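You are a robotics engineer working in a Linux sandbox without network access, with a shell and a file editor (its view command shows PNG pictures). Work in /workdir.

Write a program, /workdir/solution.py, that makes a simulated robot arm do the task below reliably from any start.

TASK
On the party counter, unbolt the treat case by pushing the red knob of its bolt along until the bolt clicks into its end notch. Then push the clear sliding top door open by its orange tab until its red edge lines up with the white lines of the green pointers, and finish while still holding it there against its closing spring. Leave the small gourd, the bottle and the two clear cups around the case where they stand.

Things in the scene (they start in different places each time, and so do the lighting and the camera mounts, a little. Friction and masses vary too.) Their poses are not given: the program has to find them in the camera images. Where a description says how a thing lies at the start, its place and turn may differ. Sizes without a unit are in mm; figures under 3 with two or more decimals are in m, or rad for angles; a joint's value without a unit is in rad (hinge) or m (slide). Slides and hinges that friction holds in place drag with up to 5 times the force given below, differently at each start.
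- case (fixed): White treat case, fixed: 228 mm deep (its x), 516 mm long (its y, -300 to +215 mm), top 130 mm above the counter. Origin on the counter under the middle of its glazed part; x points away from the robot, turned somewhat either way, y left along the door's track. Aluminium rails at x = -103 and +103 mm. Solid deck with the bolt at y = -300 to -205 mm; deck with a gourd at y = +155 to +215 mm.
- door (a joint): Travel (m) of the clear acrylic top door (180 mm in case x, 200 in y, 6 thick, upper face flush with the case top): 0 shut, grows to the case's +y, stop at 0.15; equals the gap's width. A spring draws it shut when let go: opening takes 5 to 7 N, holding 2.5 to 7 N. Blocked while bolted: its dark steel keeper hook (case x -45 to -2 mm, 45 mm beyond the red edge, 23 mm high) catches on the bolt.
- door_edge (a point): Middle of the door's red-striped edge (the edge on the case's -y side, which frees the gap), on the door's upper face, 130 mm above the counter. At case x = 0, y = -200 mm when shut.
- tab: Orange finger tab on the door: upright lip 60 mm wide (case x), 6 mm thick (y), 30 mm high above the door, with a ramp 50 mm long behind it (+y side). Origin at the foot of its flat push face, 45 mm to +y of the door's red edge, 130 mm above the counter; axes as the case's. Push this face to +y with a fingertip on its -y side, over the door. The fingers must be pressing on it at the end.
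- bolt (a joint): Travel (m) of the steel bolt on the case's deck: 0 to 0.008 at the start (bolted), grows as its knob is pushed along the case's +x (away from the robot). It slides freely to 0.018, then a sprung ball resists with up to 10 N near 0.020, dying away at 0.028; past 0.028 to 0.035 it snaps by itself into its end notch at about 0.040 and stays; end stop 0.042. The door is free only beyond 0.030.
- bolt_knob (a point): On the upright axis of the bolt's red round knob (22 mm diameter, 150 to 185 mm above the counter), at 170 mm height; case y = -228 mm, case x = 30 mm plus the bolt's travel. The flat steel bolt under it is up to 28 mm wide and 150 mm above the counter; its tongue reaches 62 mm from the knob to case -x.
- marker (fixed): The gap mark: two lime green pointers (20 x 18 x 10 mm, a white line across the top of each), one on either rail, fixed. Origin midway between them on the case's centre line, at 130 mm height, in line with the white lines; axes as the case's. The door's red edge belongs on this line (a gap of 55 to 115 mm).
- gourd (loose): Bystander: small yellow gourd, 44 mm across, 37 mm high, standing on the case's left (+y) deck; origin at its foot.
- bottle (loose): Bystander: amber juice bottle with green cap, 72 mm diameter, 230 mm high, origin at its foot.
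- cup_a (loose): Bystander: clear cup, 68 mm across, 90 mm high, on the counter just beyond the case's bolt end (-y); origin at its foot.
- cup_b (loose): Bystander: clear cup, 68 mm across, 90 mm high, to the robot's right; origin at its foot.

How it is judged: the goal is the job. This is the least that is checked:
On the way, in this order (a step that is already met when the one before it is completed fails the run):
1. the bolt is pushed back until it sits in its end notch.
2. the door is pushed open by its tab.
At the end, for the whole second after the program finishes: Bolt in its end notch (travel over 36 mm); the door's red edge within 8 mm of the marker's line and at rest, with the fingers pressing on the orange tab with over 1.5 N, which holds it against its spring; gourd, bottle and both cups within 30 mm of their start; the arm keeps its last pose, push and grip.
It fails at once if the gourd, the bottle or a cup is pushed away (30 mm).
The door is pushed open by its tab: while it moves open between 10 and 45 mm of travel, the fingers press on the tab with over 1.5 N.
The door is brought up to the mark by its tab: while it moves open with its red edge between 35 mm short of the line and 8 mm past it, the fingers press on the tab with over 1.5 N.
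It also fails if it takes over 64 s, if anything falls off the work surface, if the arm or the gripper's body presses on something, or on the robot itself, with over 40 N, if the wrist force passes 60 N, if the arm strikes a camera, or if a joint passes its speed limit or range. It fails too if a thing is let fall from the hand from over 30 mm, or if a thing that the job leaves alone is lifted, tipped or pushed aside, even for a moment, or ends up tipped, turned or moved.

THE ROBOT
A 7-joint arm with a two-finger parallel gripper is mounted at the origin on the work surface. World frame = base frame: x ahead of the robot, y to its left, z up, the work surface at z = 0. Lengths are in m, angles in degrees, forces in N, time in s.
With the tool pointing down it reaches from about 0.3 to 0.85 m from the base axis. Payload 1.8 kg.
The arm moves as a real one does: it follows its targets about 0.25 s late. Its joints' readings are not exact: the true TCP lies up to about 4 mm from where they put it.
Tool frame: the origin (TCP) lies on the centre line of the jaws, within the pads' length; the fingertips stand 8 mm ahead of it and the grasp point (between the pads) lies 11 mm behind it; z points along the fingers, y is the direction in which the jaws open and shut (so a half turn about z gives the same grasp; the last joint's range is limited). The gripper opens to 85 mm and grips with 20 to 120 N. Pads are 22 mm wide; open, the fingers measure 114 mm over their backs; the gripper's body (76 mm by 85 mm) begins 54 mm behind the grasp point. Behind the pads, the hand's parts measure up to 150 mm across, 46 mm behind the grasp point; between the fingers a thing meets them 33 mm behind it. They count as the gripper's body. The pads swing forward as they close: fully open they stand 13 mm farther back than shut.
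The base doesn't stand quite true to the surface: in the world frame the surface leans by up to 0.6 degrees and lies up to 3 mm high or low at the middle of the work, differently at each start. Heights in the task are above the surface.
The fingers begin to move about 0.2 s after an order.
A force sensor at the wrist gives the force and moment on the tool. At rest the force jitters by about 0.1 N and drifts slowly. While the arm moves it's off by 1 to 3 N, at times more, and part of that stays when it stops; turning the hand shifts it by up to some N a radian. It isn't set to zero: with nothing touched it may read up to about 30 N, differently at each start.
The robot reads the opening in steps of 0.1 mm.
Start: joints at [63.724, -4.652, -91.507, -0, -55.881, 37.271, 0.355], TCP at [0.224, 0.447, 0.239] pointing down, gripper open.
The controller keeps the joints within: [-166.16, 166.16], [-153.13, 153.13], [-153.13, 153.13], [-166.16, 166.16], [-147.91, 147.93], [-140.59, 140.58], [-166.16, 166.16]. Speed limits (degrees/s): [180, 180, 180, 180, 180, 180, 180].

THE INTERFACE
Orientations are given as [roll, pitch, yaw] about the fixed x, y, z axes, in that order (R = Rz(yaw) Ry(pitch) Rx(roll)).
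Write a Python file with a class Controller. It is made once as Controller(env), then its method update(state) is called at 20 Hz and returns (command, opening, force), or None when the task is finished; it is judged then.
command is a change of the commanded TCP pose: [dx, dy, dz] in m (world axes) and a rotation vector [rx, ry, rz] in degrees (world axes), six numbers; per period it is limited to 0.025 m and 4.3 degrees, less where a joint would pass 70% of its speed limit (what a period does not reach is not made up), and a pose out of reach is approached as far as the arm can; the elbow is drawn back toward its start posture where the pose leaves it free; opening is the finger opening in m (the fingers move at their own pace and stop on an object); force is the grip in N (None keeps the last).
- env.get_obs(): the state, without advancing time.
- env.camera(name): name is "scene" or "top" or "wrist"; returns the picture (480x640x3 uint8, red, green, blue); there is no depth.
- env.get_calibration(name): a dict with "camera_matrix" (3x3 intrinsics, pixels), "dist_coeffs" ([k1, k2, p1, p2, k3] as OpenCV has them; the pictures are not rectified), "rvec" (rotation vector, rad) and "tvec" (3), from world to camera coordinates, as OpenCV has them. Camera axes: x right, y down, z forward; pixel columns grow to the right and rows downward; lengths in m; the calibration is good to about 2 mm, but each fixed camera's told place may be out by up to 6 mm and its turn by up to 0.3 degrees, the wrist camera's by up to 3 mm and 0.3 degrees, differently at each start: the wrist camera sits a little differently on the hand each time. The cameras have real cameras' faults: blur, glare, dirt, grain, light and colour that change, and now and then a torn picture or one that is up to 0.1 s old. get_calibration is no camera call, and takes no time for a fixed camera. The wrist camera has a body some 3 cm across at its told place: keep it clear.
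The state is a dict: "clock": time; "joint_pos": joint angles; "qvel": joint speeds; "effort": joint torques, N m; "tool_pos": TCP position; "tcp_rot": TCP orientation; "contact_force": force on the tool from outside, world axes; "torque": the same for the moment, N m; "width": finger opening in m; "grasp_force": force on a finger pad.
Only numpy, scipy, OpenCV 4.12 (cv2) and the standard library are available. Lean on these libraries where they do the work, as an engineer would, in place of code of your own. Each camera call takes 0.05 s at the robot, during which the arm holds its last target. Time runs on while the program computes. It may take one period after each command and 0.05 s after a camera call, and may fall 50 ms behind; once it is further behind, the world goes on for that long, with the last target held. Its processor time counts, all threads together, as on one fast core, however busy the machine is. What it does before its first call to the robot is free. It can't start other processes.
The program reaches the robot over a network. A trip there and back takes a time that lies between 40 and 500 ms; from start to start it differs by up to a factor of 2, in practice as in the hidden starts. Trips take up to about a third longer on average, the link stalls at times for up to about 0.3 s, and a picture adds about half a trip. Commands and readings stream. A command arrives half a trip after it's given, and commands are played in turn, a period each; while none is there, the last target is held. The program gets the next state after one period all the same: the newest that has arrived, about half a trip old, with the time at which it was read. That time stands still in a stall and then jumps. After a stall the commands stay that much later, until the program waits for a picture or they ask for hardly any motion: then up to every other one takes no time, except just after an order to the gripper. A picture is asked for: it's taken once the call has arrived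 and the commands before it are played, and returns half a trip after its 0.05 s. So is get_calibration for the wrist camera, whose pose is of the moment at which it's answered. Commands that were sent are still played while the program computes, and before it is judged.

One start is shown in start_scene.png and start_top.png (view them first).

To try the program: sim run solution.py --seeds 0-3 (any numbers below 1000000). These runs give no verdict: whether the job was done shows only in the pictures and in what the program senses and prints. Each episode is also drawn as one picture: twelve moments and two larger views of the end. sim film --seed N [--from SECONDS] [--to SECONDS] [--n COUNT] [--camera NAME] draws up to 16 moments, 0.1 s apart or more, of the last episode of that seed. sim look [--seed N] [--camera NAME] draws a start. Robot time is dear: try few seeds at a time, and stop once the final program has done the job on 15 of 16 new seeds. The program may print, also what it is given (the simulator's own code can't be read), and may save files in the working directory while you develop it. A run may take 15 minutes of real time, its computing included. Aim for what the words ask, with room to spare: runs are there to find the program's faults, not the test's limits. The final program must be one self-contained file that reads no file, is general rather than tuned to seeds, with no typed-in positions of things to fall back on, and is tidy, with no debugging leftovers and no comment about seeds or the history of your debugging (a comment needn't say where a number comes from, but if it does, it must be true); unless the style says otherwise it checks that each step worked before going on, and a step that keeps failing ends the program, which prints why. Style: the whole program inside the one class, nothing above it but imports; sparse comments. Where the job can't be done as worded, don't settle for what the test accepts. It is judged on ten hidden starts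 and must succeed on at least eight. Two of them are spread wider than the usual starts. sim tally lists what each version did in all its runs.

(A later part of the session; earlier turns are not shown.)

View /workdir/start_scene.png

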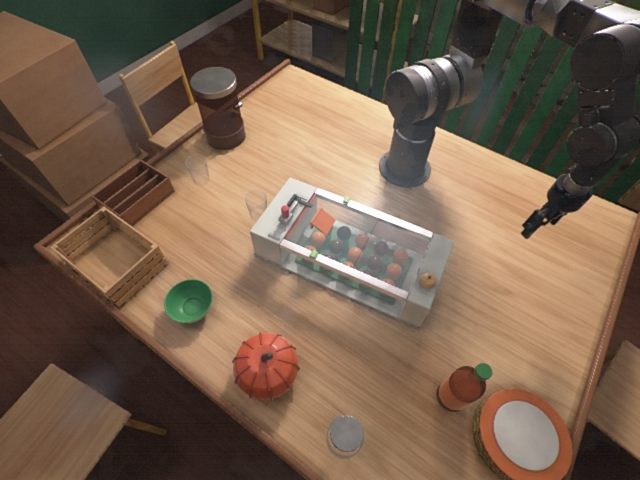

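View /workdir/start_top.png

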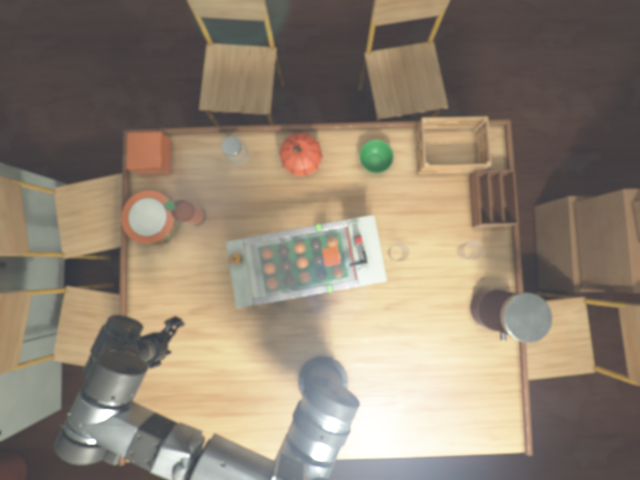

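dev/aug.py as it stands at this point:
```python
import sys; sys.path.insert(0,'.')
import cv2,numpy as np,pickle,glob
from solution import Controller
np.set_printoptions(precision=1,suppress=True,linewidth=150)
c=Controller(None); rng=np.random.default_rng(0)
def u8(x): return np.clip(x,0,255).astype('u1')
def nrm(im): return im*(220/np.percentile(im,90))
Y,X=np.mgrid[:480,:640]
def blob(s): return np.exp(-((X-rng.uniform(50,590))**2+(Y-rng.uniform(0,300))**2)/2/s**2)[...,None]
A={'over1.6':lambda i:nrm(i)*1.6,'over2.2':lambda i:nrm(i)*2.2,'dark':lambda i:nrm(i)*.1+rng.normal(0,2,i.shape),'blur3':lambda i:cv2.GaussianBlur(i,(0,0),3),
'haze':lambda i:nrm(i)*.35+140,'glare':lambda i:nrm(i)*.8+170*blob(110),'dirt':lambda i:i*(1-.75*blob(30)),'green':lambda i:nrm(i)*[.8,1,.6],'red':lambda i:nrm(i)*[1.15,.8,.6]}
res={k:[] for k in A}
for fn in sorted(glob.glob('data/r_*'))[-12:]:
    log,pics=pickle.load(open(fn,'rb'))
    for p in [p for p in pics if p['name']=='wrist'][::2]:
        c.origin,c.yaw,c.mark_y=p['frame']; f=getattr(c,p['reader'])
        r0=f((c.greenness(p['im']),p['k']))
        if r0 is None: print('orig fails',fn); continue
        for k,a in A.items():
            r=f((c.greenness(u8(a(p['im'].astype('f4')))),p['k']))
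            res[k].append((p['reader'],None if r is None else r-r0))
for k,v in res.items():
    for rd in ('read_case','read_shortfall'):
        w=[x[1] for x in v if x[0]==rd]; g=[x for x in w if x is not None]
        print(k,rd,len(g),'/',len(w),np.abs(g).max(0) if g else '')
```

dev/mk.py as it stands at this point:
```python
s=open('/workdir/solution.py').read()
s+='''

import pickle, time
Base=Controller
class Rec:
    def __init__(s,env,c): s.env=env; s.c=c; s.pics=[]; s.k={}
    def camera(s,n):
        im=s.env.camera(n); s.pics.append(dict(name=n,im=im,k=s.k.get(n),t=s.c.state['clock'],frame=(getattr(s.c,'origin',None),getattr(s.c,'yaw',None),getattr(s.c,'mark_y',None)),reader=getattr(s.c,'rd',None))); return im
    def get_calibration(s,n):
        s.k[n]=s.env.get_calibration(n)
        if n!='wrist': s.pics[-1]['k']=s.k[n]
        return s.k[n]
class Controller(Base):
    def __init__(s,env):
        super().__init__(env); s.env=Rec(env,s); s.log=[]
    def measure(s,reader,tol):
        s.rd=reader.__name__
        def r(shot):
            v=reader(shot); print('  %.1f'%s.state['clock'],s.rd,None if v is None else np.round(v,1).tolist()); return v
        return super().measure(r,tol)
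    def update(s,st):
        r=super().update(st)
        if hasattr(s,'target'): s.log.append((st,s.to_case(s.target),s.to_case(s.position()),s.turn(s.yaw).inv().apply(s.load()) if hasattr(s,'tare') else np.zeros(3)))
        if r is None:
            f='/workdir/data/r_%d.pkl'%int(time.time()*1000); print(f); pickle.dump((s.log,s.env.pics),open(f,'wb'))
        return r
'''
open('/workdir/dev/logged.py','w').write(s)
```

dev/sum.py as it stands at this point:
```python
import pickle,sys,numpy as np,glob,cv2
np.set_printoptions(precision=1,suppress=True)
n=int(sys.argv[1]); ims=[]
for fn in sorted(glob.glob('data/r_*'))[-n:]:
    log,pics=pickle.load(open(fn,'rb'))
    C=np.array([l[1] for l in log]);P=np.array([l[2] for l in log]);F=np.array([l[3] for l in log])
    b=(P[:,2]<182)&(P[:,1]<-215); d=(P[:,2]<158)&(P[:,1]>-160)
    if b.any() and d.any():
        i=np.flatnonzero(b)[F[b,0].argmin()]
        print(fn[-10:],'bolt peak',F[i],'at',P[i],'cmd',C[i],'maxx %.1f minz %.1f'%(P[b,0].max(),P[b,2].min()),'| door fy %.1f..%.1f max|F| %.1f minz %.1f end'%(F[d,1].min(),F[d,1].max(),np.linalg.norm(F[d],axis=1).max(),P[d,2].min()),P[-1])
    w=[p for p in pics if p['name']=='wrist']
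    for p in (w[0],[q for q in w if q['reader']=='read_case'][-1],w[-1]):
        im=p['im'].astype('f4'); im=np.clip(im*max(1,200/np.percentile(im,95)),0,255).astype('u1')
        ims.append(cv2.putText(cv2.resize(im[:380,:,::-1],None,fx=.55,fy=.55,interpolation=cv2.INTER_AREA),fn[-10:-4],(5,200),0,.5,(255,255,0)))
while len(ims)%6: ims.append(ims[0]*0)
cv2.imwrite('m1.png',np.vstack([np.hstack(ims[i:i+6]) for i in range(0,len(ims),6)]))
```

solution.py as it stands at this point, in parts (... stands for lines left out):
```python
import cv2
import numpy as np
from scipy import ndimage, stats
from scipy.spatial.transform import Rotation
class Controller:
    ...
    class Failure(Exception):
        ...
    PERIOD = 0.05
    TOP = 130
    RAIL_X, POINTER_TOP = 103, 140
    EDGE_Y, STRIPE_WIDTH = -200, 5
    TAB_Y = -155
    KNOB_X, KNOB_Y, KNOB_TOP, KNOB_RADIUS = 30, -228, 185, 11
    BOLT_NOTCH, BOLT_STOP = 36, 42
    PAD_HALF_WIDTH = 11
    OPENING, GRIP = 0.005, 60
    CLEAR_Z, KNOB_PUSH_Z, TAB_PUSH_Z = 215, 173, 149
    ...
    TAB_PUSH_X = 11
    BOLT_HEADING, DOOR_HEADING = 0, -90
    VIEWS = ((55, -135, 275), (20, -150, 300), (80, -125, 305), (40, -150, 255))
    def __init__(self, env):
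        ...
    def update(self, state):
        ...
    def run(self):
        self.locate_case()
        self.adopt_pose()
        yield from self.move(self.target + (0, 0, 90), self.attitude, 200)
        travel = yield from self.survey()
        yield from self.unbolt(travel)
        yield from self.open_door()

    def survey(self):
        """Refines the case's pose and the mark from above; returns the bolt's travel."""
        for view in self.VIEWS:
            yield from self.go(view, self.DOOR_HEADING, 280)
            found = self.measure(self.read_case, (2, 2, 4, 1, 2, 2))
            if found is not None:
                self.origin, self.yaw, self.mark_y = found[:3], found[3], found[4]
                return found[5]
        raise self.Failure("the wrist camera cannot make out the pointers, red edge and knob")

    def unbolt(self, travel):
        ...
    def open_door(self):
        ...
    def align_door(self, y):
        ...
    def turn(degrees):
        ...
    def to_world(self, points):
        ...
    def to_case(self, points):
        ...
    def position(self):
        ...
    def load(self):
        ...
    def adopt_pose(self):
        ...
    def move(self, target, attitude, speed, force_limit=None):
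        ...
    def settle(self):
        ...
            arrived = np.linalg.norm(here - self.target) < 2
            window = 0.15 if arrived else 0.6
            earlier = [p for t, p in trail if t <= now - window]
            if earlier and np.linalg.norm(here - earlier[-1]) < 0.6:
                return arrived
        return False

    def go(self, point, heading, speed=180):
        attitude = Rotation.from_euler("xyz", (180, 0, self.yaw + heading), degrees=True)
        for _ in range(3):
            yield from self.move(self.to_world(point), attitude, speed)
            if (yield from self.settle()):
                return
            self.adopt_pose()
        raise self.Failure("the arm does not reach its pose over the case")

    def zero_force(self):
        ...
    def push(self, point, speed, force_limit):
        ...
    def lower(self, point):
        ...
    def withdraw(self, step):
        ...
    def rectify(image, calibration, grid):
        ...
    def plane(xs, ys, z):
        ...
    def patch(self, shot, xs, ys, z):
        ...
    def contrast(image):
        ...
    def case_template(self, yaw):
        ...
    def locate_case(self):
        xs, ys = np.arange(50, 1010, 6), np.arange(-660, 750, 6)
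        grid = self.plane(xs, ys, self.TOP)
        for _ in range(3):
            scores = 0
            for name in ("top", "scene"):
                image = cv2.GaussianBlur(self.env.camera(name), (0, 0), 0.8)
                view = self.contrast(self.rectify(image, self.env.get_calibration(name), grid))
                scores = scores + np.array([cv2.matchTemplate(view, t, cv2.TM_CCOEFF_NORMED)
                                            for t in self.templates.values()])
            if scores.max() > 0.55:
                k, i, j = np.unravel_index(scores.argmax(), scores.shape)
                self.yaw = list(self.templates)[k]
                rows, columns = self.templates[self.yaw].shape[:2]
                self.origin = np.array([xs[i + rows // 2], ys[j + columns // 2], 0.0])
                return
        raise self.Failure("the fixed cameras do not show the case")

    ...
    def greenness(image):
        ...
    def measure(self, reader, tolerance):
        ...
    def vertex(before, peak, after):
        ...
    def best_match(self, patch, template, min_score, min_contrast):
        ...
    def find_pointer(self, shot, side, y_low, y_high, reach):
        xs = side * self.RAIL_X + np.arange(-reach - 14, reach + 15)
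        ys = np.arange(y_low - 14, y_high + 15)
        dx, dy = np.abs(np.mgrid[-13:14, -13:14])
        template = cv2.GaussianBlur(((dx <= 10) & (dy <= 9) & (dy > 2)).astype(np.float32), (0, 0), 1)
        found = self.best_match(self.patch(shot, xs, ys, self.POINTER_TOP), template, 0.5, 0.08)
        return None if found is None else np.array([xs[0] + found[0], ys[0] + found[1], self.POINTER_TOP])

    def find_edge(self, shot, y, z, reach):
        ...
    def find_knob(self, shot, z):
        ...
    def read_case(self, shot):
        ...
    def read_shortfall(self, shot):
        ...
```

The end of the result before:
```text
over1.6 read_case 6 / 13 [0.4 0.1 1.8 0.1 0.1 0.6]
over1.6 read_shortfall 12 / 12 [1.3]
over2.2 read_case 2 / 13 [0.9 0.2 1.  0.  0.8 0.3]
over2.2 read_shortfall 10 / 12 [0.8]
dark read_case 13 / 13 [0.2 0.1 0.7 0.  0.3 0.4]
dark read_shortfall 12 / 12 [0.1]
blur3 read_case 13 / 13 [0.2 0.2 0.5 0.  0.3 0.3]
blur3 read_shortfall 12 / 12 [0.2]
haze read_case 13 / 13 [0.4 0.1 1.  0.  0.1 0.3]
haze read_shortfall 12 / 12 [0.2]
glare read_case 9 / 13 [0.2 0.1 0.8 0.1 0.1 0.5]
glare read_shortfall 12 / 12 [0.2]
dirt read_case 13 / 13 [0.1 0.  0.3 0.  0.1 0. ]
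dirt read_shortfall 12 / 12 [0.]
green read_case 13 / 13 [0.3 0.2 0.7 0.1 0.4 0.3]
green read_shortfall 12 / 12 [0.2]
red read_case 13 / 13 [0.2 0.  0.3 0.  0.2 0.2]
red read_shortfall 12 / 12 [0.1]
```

```bash
cd /workdir; for s in $(seq 0 59); do p=$(sim look --seed $s --camera wrist | awk '{print $2}'); mv $p looks/wrist_$s.png; done
python3 -c "
import cv2,numpy as np
I=[cv2.putText(cv2.resize(cv2.imread(f'looks/wrist_{s}.png'),(200,150),interpolation=cv2.INTER_AREA),str(s),(5,20),0,.7,(255,0,0),2) for s in range(60)]
cv2.imwrite('m1.png',np.vstack([np.hstack(I[i:i+10]) for i in range(0,60,10)]))"
cat > dev/aug2.py <<'E'
exec(open('dev/aug.py').read().split('res={')[0])
ims=[]
for fn in sorted(glob.glob('data/r_*'))[-12:]:
    log,pics=pickle.load(open(fn,'rb'))
    p=[p for p in pics if p['name']=='wrist'][0]
    c.origin,c.yaw,c.mark_y=p['frame']
    for k in ('over1.6','over2.2','glare'):
        im=u8(A[k](p['im'].astype('f4'))); sh=(c.greenness(im),p['k'])
        print(k,[c.find_pointer(sh,s,-175,-55,25) for s in (-1,1)],c.find_edge(sh,-200,130,35) is not None,c.find_knob(sh,185))
        ims.append(np.vstack([im[:300,150:,::-1],np.dstack([u8(128+sh[0][:300,150:]*300)]*3)]))
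cv2.imwrite('m2.png',np.vstack([np.hstack(ims[0:3]),np.hstack(ims[6:9])]))
E
python3 dev/aug2.py
```

View /workdir/m1.png

View /workdir/m2.png

```text
over1.6 [None, array([ 106.5, -128. ,  140. ])] True [  37.4 -234.2  185. ]
over2.2 [None, array([ 106.5, -129.1,  140. ])] True [  37.7 -234.4  185. ]
glare [array([-100.6, -121.7,  140. ]), array([ 106.3, -127.6,  140. ])] True [  37.7 -234.3  185. ]
over1.6 [None, array([107.2, -93.4, 140. ])] True [  29.6 -230.8  185. ]
over2.2 [None, None] True [  29.7 -231.2  185. ]
glare [array([-102.2,  -86.5,  140. ]), array([106.9, -92.7, 140. ])] True [  29.4 -230.5  185. ]
over1.6 [array([ -97.8, -121.7,  140. ]), array([ 106.3, -113.9,  140. ])] True [  37.7 -225.3  185. ]
over2.2 [array([ -97.2, -123.5,  140. ]), None] True [  37.1 -225.9  185. ]
glare [None, array([ 106.7, -113.2,  140. ])] True [  37.9 -225.1  185. ]
over1.6 [None, array([107.3, -93.4, 140. ])] True [  29.6 -230.8  185. ]
over2.2 [None, None] True [  29.6 -231.2  185. ]
glare [array([-102.5,  -86.3,  140. ]), array([107. , -92.6, 140. ])] True [  29.4 -230.6  185. ]
over1.6 [array([ -99.2, -128.9,  140. ]), array([ 104.5, -124.9,  140. ])] True [  35.6 -231.1  185. ]
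over2.2 [array([ -98.7, -129.6,  140. ]), array([ 104.9, -125.7,  140. ])] True [  36.  -231.2  185. ]
glare [array([-100.6, -128.3,  140. ]), array([ 104.4, -124.5,  140. ])] True [  35.5 -231.1  185. ]
over1.6 [array([-101. , -102.2,  140. ]), array([ 104.1, -104.2,  140. ])] True [  33.7 -229.8  185. ]
over2.2 [None, None] True [  33.7 -230.4  185. ]
glare [array([-102. , -101.8,  140. ]), array([ 104.4, -103.3,  140. ])] True [  33.7 -229.6  185. ]
```

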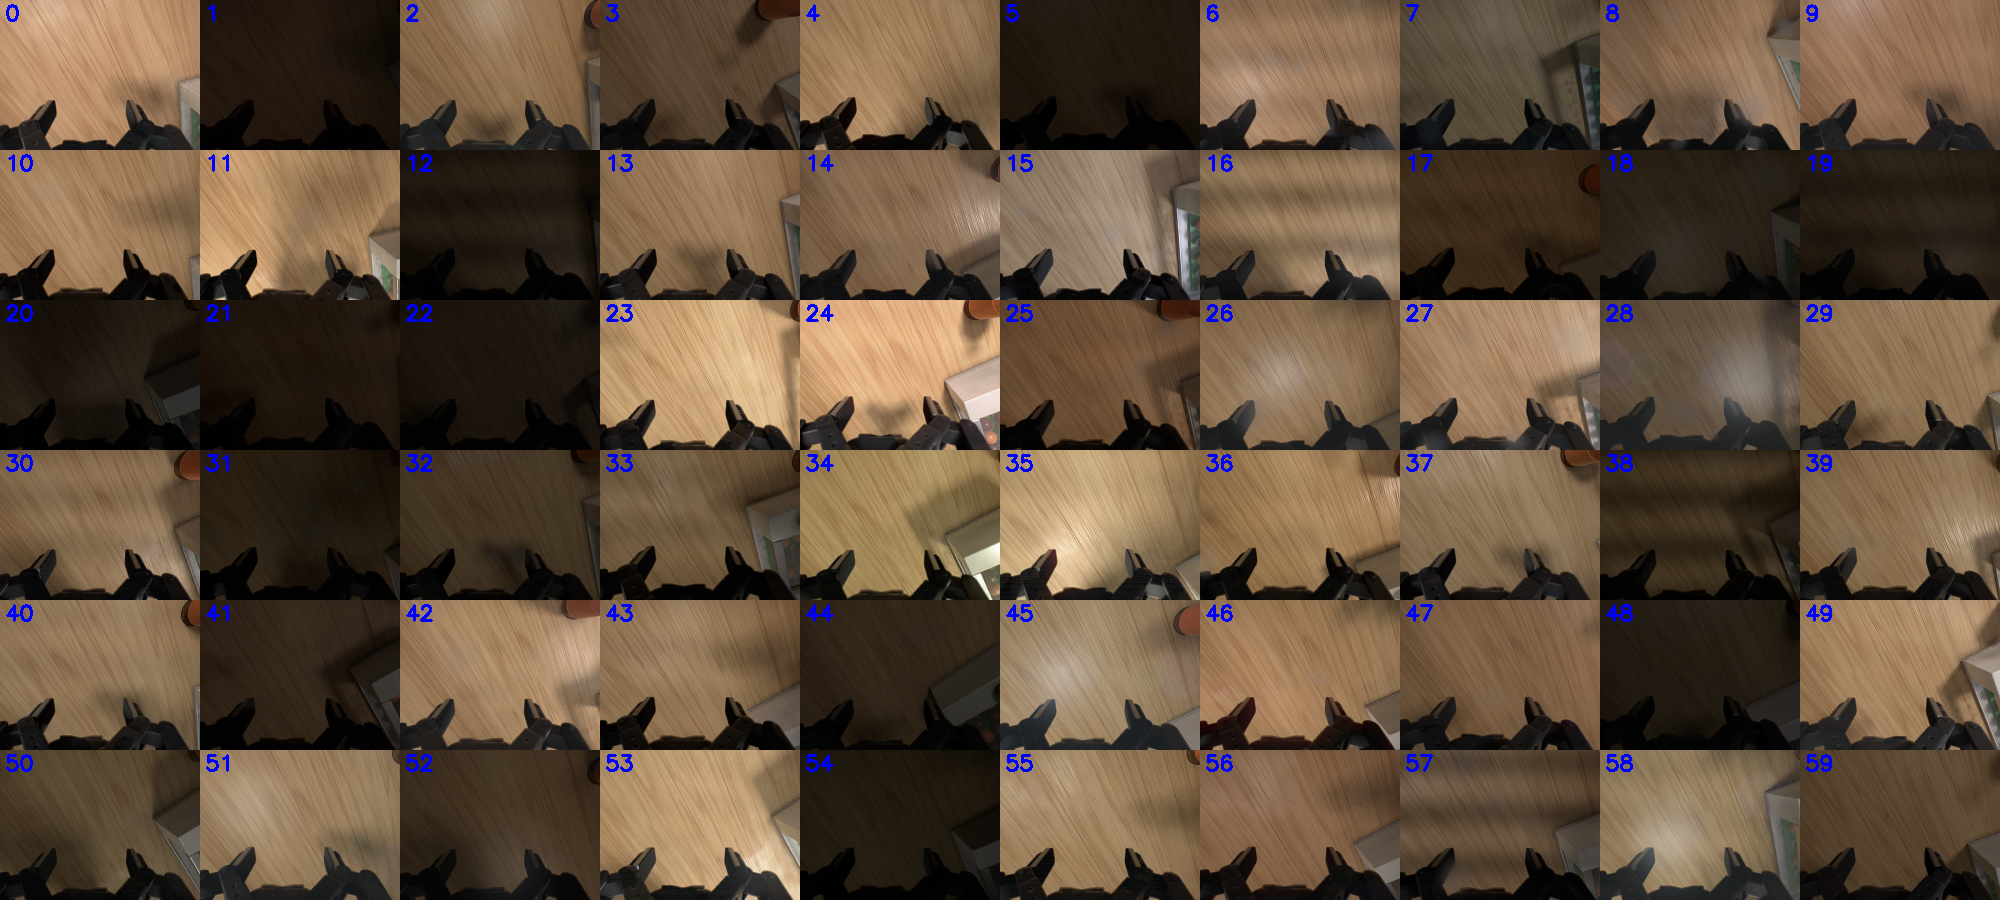

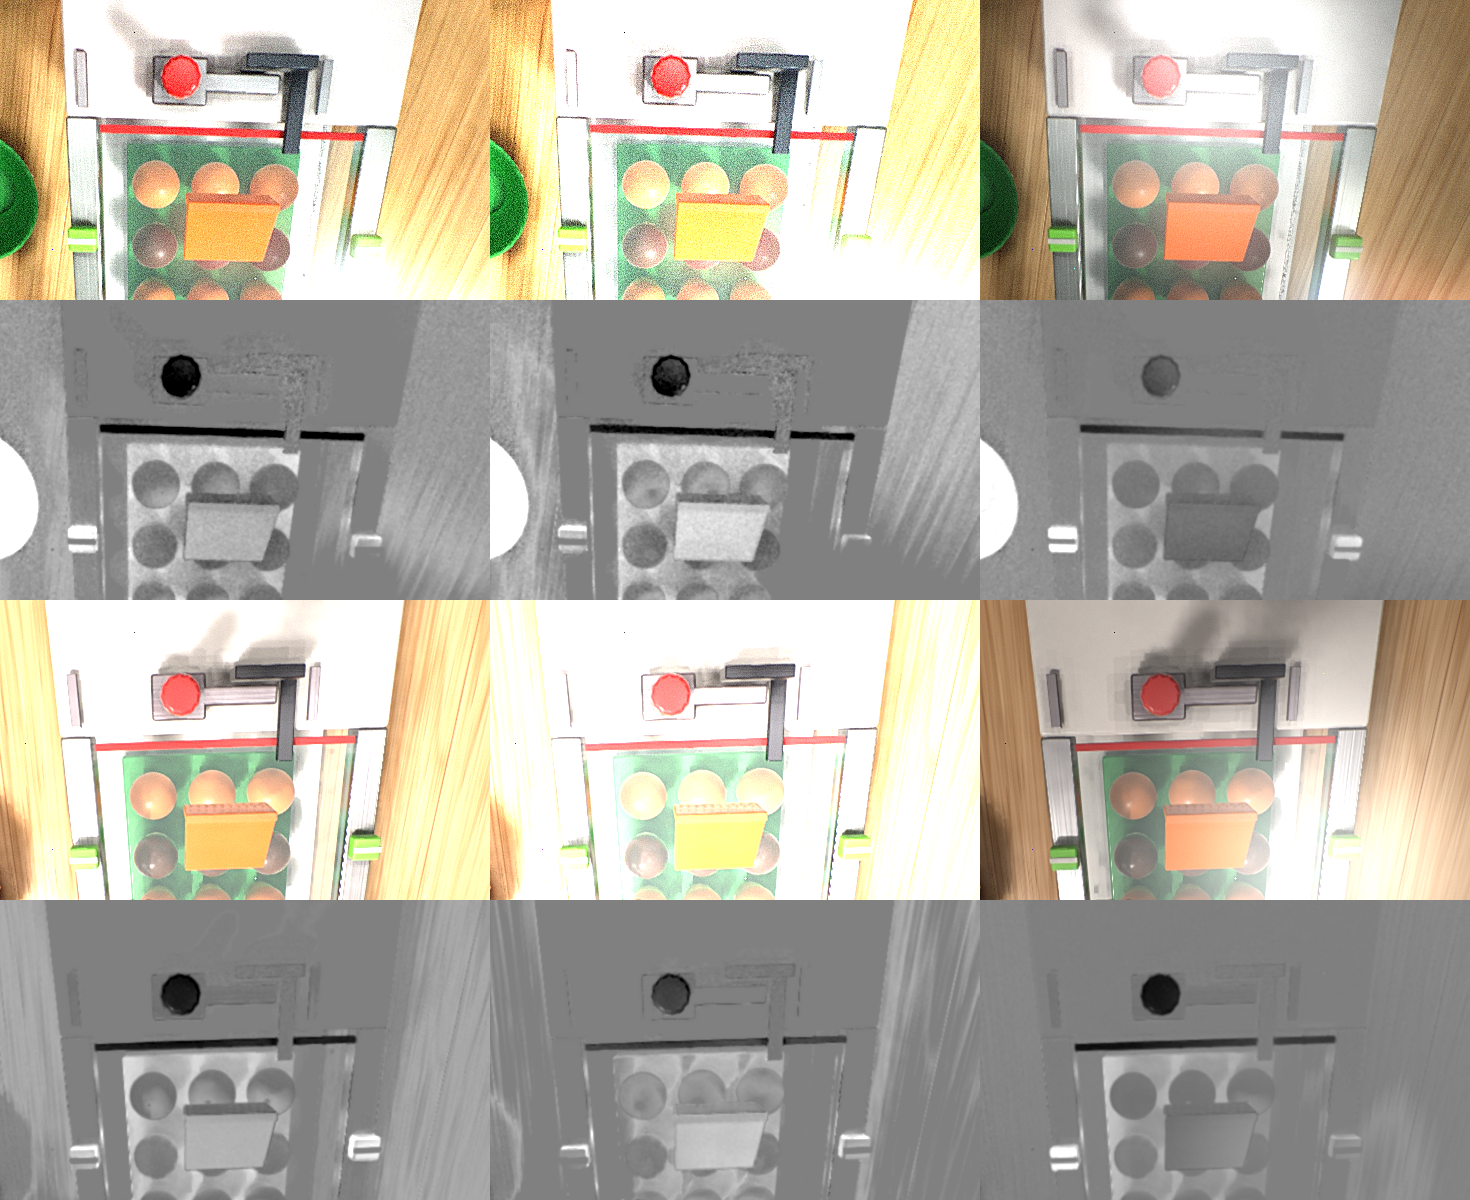

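```bash
cd /workdir; python3 - <<'E'
s=open('solution.py').read()
s=s.replace("template, 0.5, 0.08)","template, 0.5, 0.04)").replace("scores.max() > 0.55","scores.max() > 0.45")
s=s.replace('''    def go(self, point, heading, speed=180):
''','''    def go(self, point, heading, speed=180, slack=2):
''').replace('''            self.adopt_pose()
        raise self.Failure("the arm''','''            self.adopt_pose()
            if np.linalg.norm(self.target - self.to_world(point)) < slack:
                return
        raise self.Failure("the arm''').replace("self.go(view, self.DOOR_HEADING, 280)","self.go(view, self.DOOR_HEADING, 280, slack=40)")
open('solution.py','w').write(s)
E
python3 dev/aug.py | grep case; python3 dev/mk.py; sim run dev/logged.py --seeds 22,24,28,38 ; python3 dev/sum.py 4
```

View /workdir/m1.png

```text
over1.6 read_case 6 / 13 [0.4 0.1 1.8 0.1 0.1 0.6]
over2.2 read_case 2 / 13 [0.9 0.2 1.  0.  0.8 0.3]
dark read_case 13 / 13 [0.2 0.1 0.7 0.  0.3 0.4]
blur3 read_case 13 / 13 [0.2 0.2 0.5 0.  0.3 0.3]
haze read_case 13 / 13 [0.4 0.1 1.  0.  0.1 0.3]
glare read_case 10 / 13 [0.3 0.1 0.8 0.1 0.5 0.5]
dirt read_case 13 / 13 [0.1 0.  0.3 0.  0.1 0. ]
green read_case 13 / 13 [0.3 0.2 0.7 0.1 0.4 0.3]
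red read_case 13 / 13 [0.2 0.  0.3 0.  0.2 0.2]
seed 22: ran (34.85 s, 0.78 s of it while the program computed)
  peaks (forces smoothed over 0.04 s; joint_speed as a share of its limit): {'wrist_N': 15.45, 'joint_speed': 0.4}
  printed:
      6.5 read_case [569.4, 56.1, -1.9, 3.7, -85.7, 4.9]
      6.5 read_case [569.4, 56.1, -1.9, 3.7, -85.7, 5.0]
      19.6 read_case [569.4, 56.1, -2.3, 3.6, -85.6, 41.1]
      19.6 read_case [569.4, 56.1, -2.3, 3.6, -85.6, 41.1]
    Bolt in its notch, travel 41.1 mm
      30.9 read_shortfall [7.2]
      30.9 read_shortfall [7.2]
      32.9 read_shortfall [-0.0]
      32.9 read_shortfall [-0.0]
    Red edge +0.0 mm from the line, held with 6.6 N
    /workdir/data/r_1799219173061.pkl
seed 24: ran (35.64 s, 0.89 s of it while the program computed)
  peaks (forces smoothed over 0.04 s; joint_speed as a share of its limit): {'wrist_N': 16.52, 'joint_speed': 0.42}
  printed:
      6.6 read_case [446.2, 95.5, 0.2, 0.4, -110.5, 3.7]
      6.6 read_case [446.2, 95.5, 0.2, 0.4, -110.5, 3.8]
      20.1 read_case [446.4, 95.6, -0.3, 0.4, -110.4, 39.5]
      20.1 read_case [446.5, 95.6, 0.1, 0.4, -110.4, 39.5]
    Bolt in its notch, travel 39.5 mm
      31.1 read_shortfall [9.6]
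      31.1 read_shortfall [9.6]
      33.5 read_shortfall [0.3]
      33.5 read_shortfall [0.3]
    Red edge -0.3 mm from the line, held with 5.7 N
    /workdir/data/r_1799219176467.pkl
seed 28: ran (35.08 s, 0.75 s of it while the program computed)
  peaks (forces smoothed over 0.04 s; joint_speed as a share of its limit): {'wrist_N': 17.65, 'joint_speed': 0.39}
  printed:
      6.6 read_case [612.8, 149.4, 3.4, -10.6, -125.2, 2.2]
      6.6 read_case [612.7, 149.4, 3.3, -10.6, -125.2, 2.2]
      20.2 read_case [612.7, 149.4, 3.2, -10.6, -125.2, 40.1]
      20.2 read_case [612.6, 149.4, 3.2, -10.6, -125.2, 40.2]
    Bolt in its notch, travel 40.1 mm
      30.5 read_shortfall [9.5]
      30.5 read_shortfall [9.5]
      32.9 read_shortfall [0.1]
      32.9 read_shortfall [0.0]
    Red edge -0.1 mm from the line, held with 5.7 N
    /workdir/data/r_1799219175095.pkl
seed 38: ran (34.78 s, 0.48 s of it while the program computed)
  peaks (forces smoothed over 0.04 s; joint_speed as a share of its limit): {'wrist_N': 17.51, 'joint_speed': 0.4}
  printed:
      6.3 read_case [527.0, 103.5, 1.8, 3.0, -142.4, 2.6]
      6.3 read_case [527.0, 103.5, 1.7, 3.0, -142.3, 2.6]
      20.5 read_case [527.0, 103.5, 1.6, 3.1, -142.4, 40.2]
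      20.5 read_case [527.1, 103.5, 1.6, 3.0, -142.4, 40.3]
    Bolt in its notch, travel 40.2 mm
      30.3 read_shortfall [6.3]
      30.3 read_shortfall [6.3]
      32.5 read_shortfall [-0.0]
      32.5 read_shortfall [-0.0]
    Red edge +0.0 mm from the line, held with 5.7 N
    /workdir/data/r_1799219174578.pkl
seed 22 drawn, picture: /workdir/pics/film_16_22.png
seed 24 drawn, picture: /workdir/pics/film_16_24.png
seed 28 drawn, picture: /workdir/pics/film_16_28.png
seed 38 drawn, picture: /workdir/pics/film_16_38.png
4 run
173061.pkl bolt peak [-15.3  -4.5   3.3] at [  27.9 -227.6  173.1] cmd [  44.5 -228.   175.7] maxx 49.9 minz 168.9 | door fy -6.9..-4.8 max|F| 9.1 minz 148.6 end [ 11.4 -52.3 148.7]
174578.pkl bolt peak [-15.9  -4.4   5.3] at [  27.5 -227.4  173.2] cmd [  46.8 -228.   176.1] maxx 49.5 minz 169.3 | door fy -5.8..-4.7 max|F| 7.8 minz 148.5 end [  11.7 -110.1  148.5]
175095.pkl bolt peak [-16.8  -0.2   5.6] at [  25.3 -227.9  172.8] cmd [  44.5 -228.   175.7] maxx 47.7 minz 169.1 | door fy -5.9..-4.5 max|F| 6.5 minz 148.7 end [ 11.1 -89.3 148.9]
176467.pkl bolt peak [-14.3  -4.7   7.1] at [  23.2 -227.5  173. ] cmd [  39.9 -228.   175.1] maxx 45.7 minz 169.4 | door fy -6.1..-4.5 max|F| 6.6 minz 149.1 end [ 11.8 -74.4 149.7]
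```

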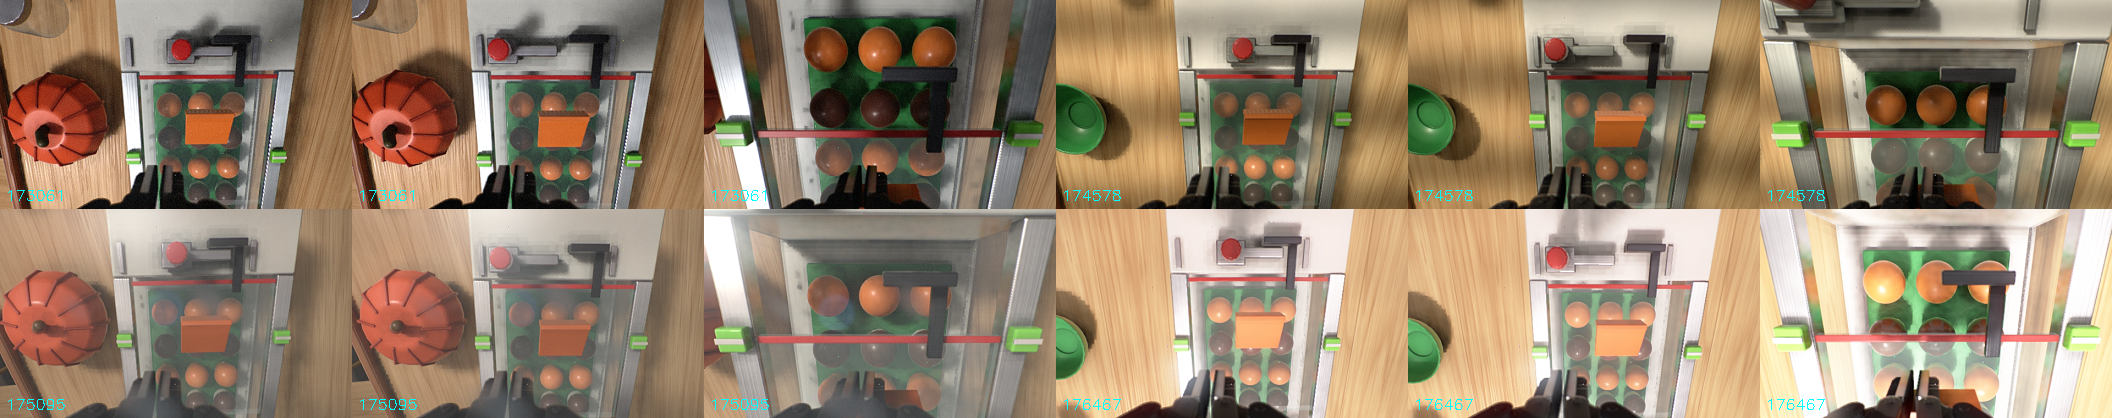

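```bash
cd /workdir; sim run solution.py --seeds 1001-1008
```

```text
seed 1001: ran (35.37 s, 0.43 s of it while the program computed)
  peaks (forces smoothed over 0.04 s; joint_speed as a share of its limit): {'wrist_N': 15.98, 'joint_speed': 0.4}
  printed:
    Bolt in its notch, travel 41.1 mm
    Red edge -0.0 mm from the line, held with 5.5 N
seed 1002: ran (33.67 s, 0.52 s of it while the program computed)
  peaks (forces smoothed over 0.04 s; joint_speed as a share of its limit): {'wrist_N': 15.94, 'joint_speed': 0.41}
  printed:
    Bolt in its notch, travel 40.4 mm
    Red edge -0.1 mm from the line, held with 6.0 N
seed 1003: ran (37.17 s, 0.48 s of it while the program computed)
  peaks (forces smoothed over 0.04 s; joint_speed as a share of its limit): {'wrist_N': 16.84, 'joint_speed': 0.41}
  printed:
    Bolt in its notch, travel 40.2 mm
    Red edge -0.0 mm from the line, held with 6.2 N
seed 1004: ran (34.71 s, 0.4 s of it while the program computed)
  peaks (forces smoothed over 0.04 s; joint_speed as a share of its limit): {'wrist_N': 19.78, 'joint_speed': 0.41}
  printed:
    Bolt in its notch, travel 40.3 mm
    Red edge +0.0 mm from the line, held with 6.2 N
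seed 1005: ran (36.01 s, 0.55 s of it while the program computed)
  peaks (forces smoothed over 0.04 s; joint_speed as a share of its limit): {'wrist_N': 17.89, 'joint_speed': 0.41}
  printed:
    Bolt in its notch, travel 40.1 mm
    Red edge +0.1 mm from the line, held with 6.1 N
seed 1006: ran (35.05 s, 0.58 s of it while the program computed)
  peaks (forces smoothed over 0.04 s; joint_speed as a share of its limit): {'wrist_N': 16.14, 'joint_speed': 0.4}
  printed:
    Bolt in its notch, travel 40.0 mm
    Red edge -0.0 mm from the line, held with 6.0 N
seed 1007: ran (35.19 s, 0.53 s of it while the program computed)
  peaks (forces smoothed over 0.04 s; joint_speed as a share of its limit): {'wrist_N': 18.26, 'joint_speed': 0.4}
  printed:
    Bolt in its notch, travel 39.7 mm
    Red edge -0.1 mm from the line, held with 6.4 N
seed 1008: ran (36.41 s, 0.53 s of it while the program computed)
  peaks (forces smoothed over 0.04 s; joint_speed as a share of its limit): {'wrist_N': 15.85, 'joint_speed': 0.41}
  printed:
    Bolt in its notch, travel 39.5 mm
    Red edge -0.1 mm from the line, held with 6.4 N
seed 1001 drawn, picture: /workdir/pics/film_24_1001.png
seed 1002 drawn, picture: /workdir/pics/film_24_1002.png
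seed 1003 drawn, picture: /workdir/pics/film_24_1003.png
seed 1004 drawn, picture: /workdir/pics/film_24_1004.png
seed 1005 drawn, picture: /workdir/pics/film_24_1005.png
seed 1006 drawn, picture: /workdir/pics/film_24_1006.png
seed 1007 drawn, picture: /workdir/pics/film_24_1007.png
seed 1008 drawn, picture: /workdir/pics/film_24_1008.png
8 run
```

```bash
cd /workdir; sim run solution.py --seeds 1009-1016 | grep -v drawn; python3 -c "
import cv2,numpy as np,glob
F=[glob.glob(f'pics/film_*_{s}.png')[0] for s in range(1001,1017)]
I=[cv2.imread(f) for f in F]
W=[cv2.resize(i[675:,:600],(480,360),interpolation=cv2.INTER_AREA) for i in I]
cv2.imwrite('m1.png',np.vstack([np.hstack(W[i:i+4]) for i in range(0,16,4)]))
S=[np.hstack([i[:225,:300],i[450:675,900:],cv2.absdiff(i[:225,:300],i[450:675,900:])]) for i in I]
cv2.imwrite('m2.png',np.vstack([np.hstack(S[i:i+2]) for i in range(0,16,2)]))"; sim tally
```

View /workdir/m1.png

View /workdir/m2.png

```text
seed 1009: ran (35.61 s, 0.47 s of it while the program computed)
  peaks (forces smoothed over 0.04 s; joint_speed as a share of its limit): {'wrist_N': 19.52, 'joint_speed': 0.39}
  printed:
    Bolt in its notch, travel 39.7 mm
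    Red edge -0.0 mm from the line, held with 6.1 N
seed 1010: ran (34.72 s, 0.48 s of it while the program computed)
  peaks (forces smoothed over 0.04 s; joint_speed as a share of its limit): {'wrist_N': 16.92, 'joint_speed': 0.4}
  printed:
    Bolt in its notch, travel 40.3 mm
    Red edge -0.1 mm from the line, held with 6.2 N
seed 1011: ran (35.63 s, 0.47 s of it while the program computed)
  peaks (forces smoothed over 0.04 s; joint_speed as a share of its limit): {'wrist_N': 18.05, 'joint_speed': 0.4}
  printed:
    Bolt in its notch, travel 40.8 mm
    Red edge -0.2 mm from the line, held with 6.0 N
seed 1012: ran (35.83 s, 0.42 s of it while the program computed)
  peaks (forces smoothed over 0.04 s; joint_speed as a share of its limit): {'wrist_N': 16.33, 'joint_speed': 0.4}
  printed:
    Bolt in its notch, travel 40.8 mm
    Red edge -0.1 mm from the line, held with 6.0 N
seed 1013: ran (33.67 s, 0.42 s of it while the program computed)
  peaks (forces smoothed over 0.04 s; joint_speed as a share of its limit): {'wrist_N': 15.2, 'joint_speed': 0.39}
  printed:
    Bolt in its notch, travel 40.8 mm
    Red edge -0.0 mm from the line, held with 5.7 N
seed 1014: ran (34.14 s, 0.7 s of it while the program computed)
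  peaks (forces smoothed over 0.04 s; joint_speed as a share of its limit): {'wrist_N': 18.44, 'joint_speed': 0.4}
  printed:
    Bolt in its notch, travel 39.8 mm
    Red edge +0.1 mm from the line, held with 5.6 N
seed 1015: ran (34.2 s, 0.39 s of it while the program computed)
  peaks (forces smoothed over 0.04 s; joint_speed as a share of its limit): {'wrist_N': 17.49, 'joint_speed': 0.4}
  printed:
    Bolt in its notch, travel 39.7 mm
    Red edge +0.0 mm from the line, held with 5.3 N
seed 1016: ran (34.75 s, 0.42 s of it while the program computed)
  peaks (forces smoothed over 0.04 s; joint_speed as a share of its limit): {'wrist_N': 16.43, 'joint_speed': 0.4}
  printed:
    Bolt in its notch, travel 40.1 mm
    Red edge +0.0 mm from the line, held with 5.9 N
8 run
version 1, dev/p0.py: 2 runs, on seeds 0-1; peak wrist force 1 N, highest fall 0 mm, largest shift of a thing to be left alone 0 mm
version 2, dev/p1.py: 4 runs, on seeds 0-3; peak wrist force 2 N, highest fall 0 mm, largest shift of a thing to be left alone 0 mm
version 3, dev/logged.py: 2 runs, on seeds 0-1; peak wrist force 23 N, highest fall 0 mm, largest shift of a thing to be left alone 0 mm
version 4, dev/logged.py: 4 runs, on seeds 0,2-3,5; peak wrist force 19 N, highest fall 0 mm, largest shift of a thing to be left alone 0 mm
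version 5, dev/logged.py: 4 runs, on seeds 22,24,28,38; peak wrist force 18 N, highest fall 0 mm, largest shift of a thing to be left alone 0 mm
version 6, solution.py as it stands: 16 runs, on seeds 1001-1016; peak wrist force 20 N, highest fall 0 mm, largest shift of a thing to be left alone 0 mm
```

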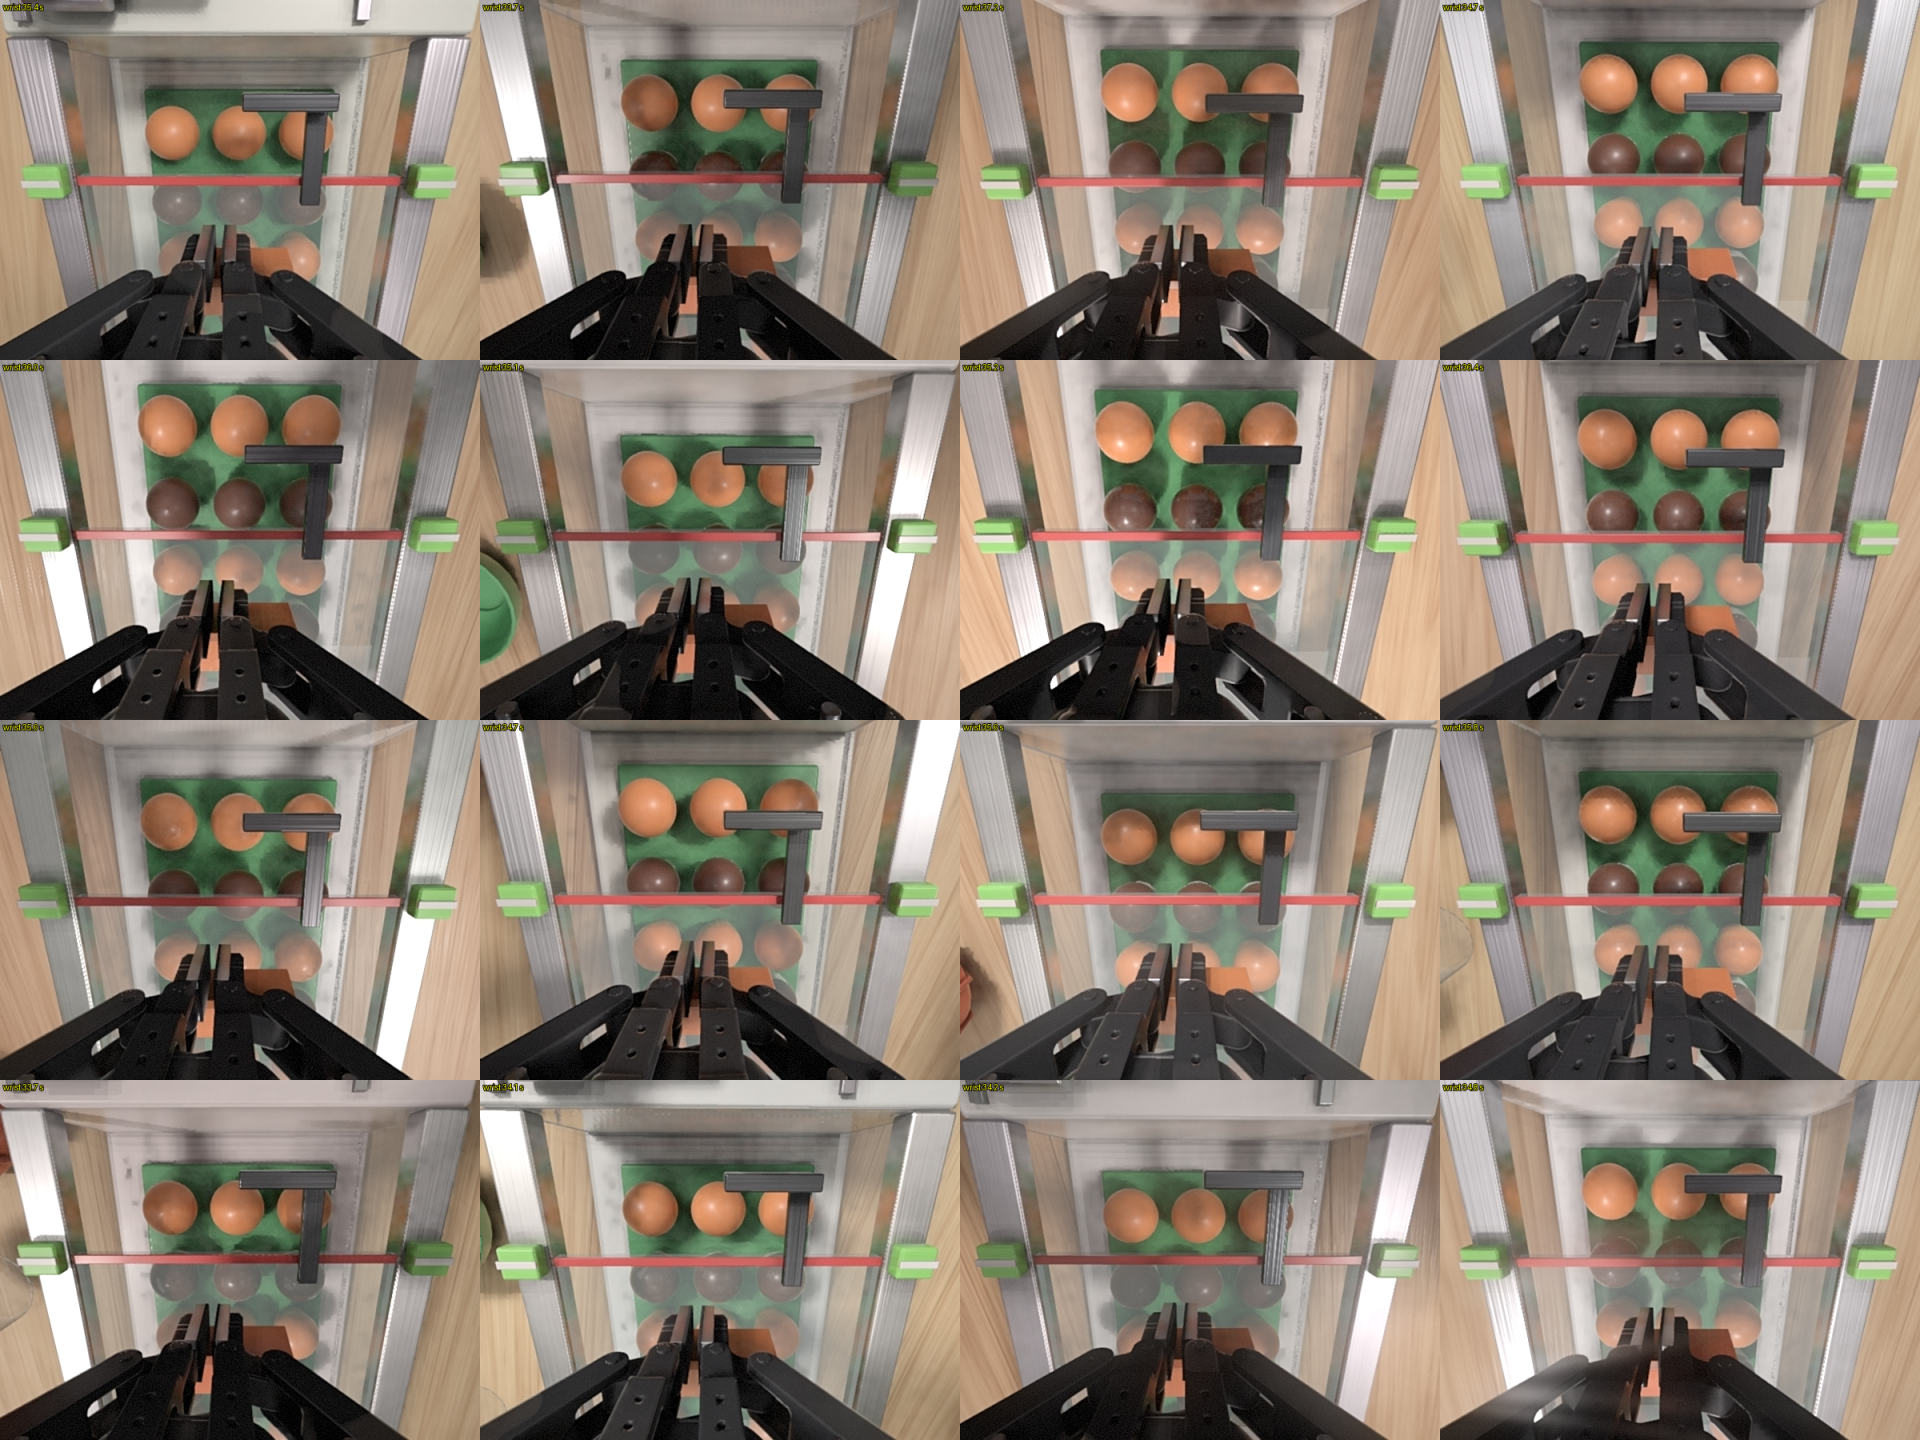

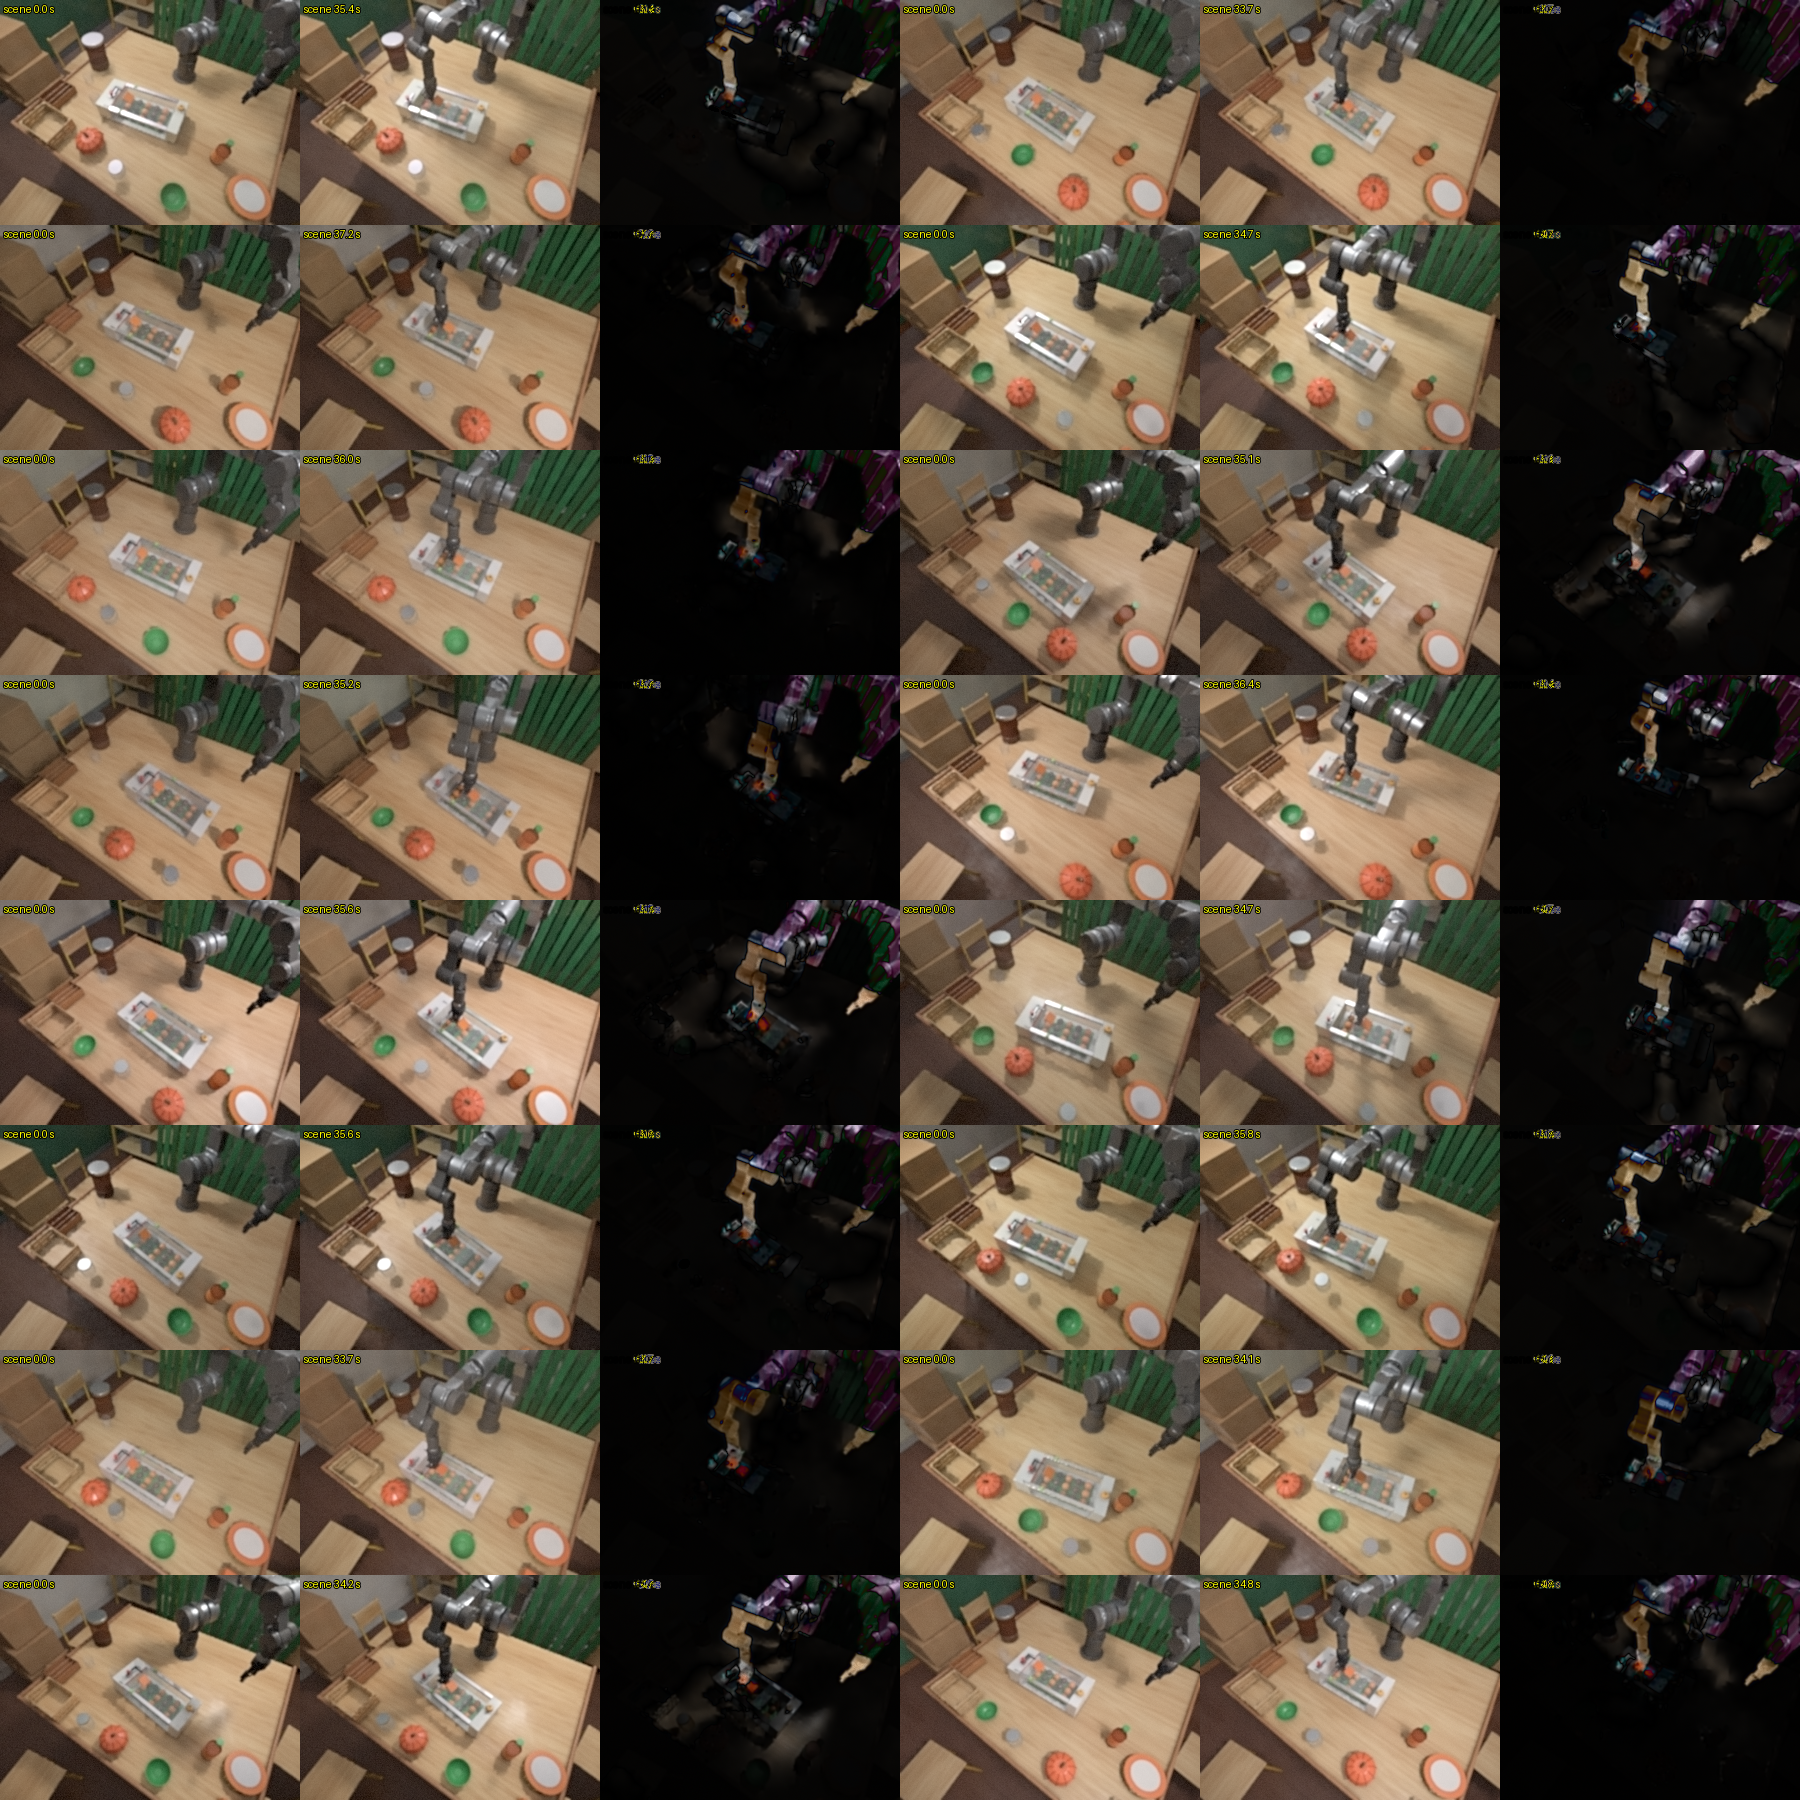

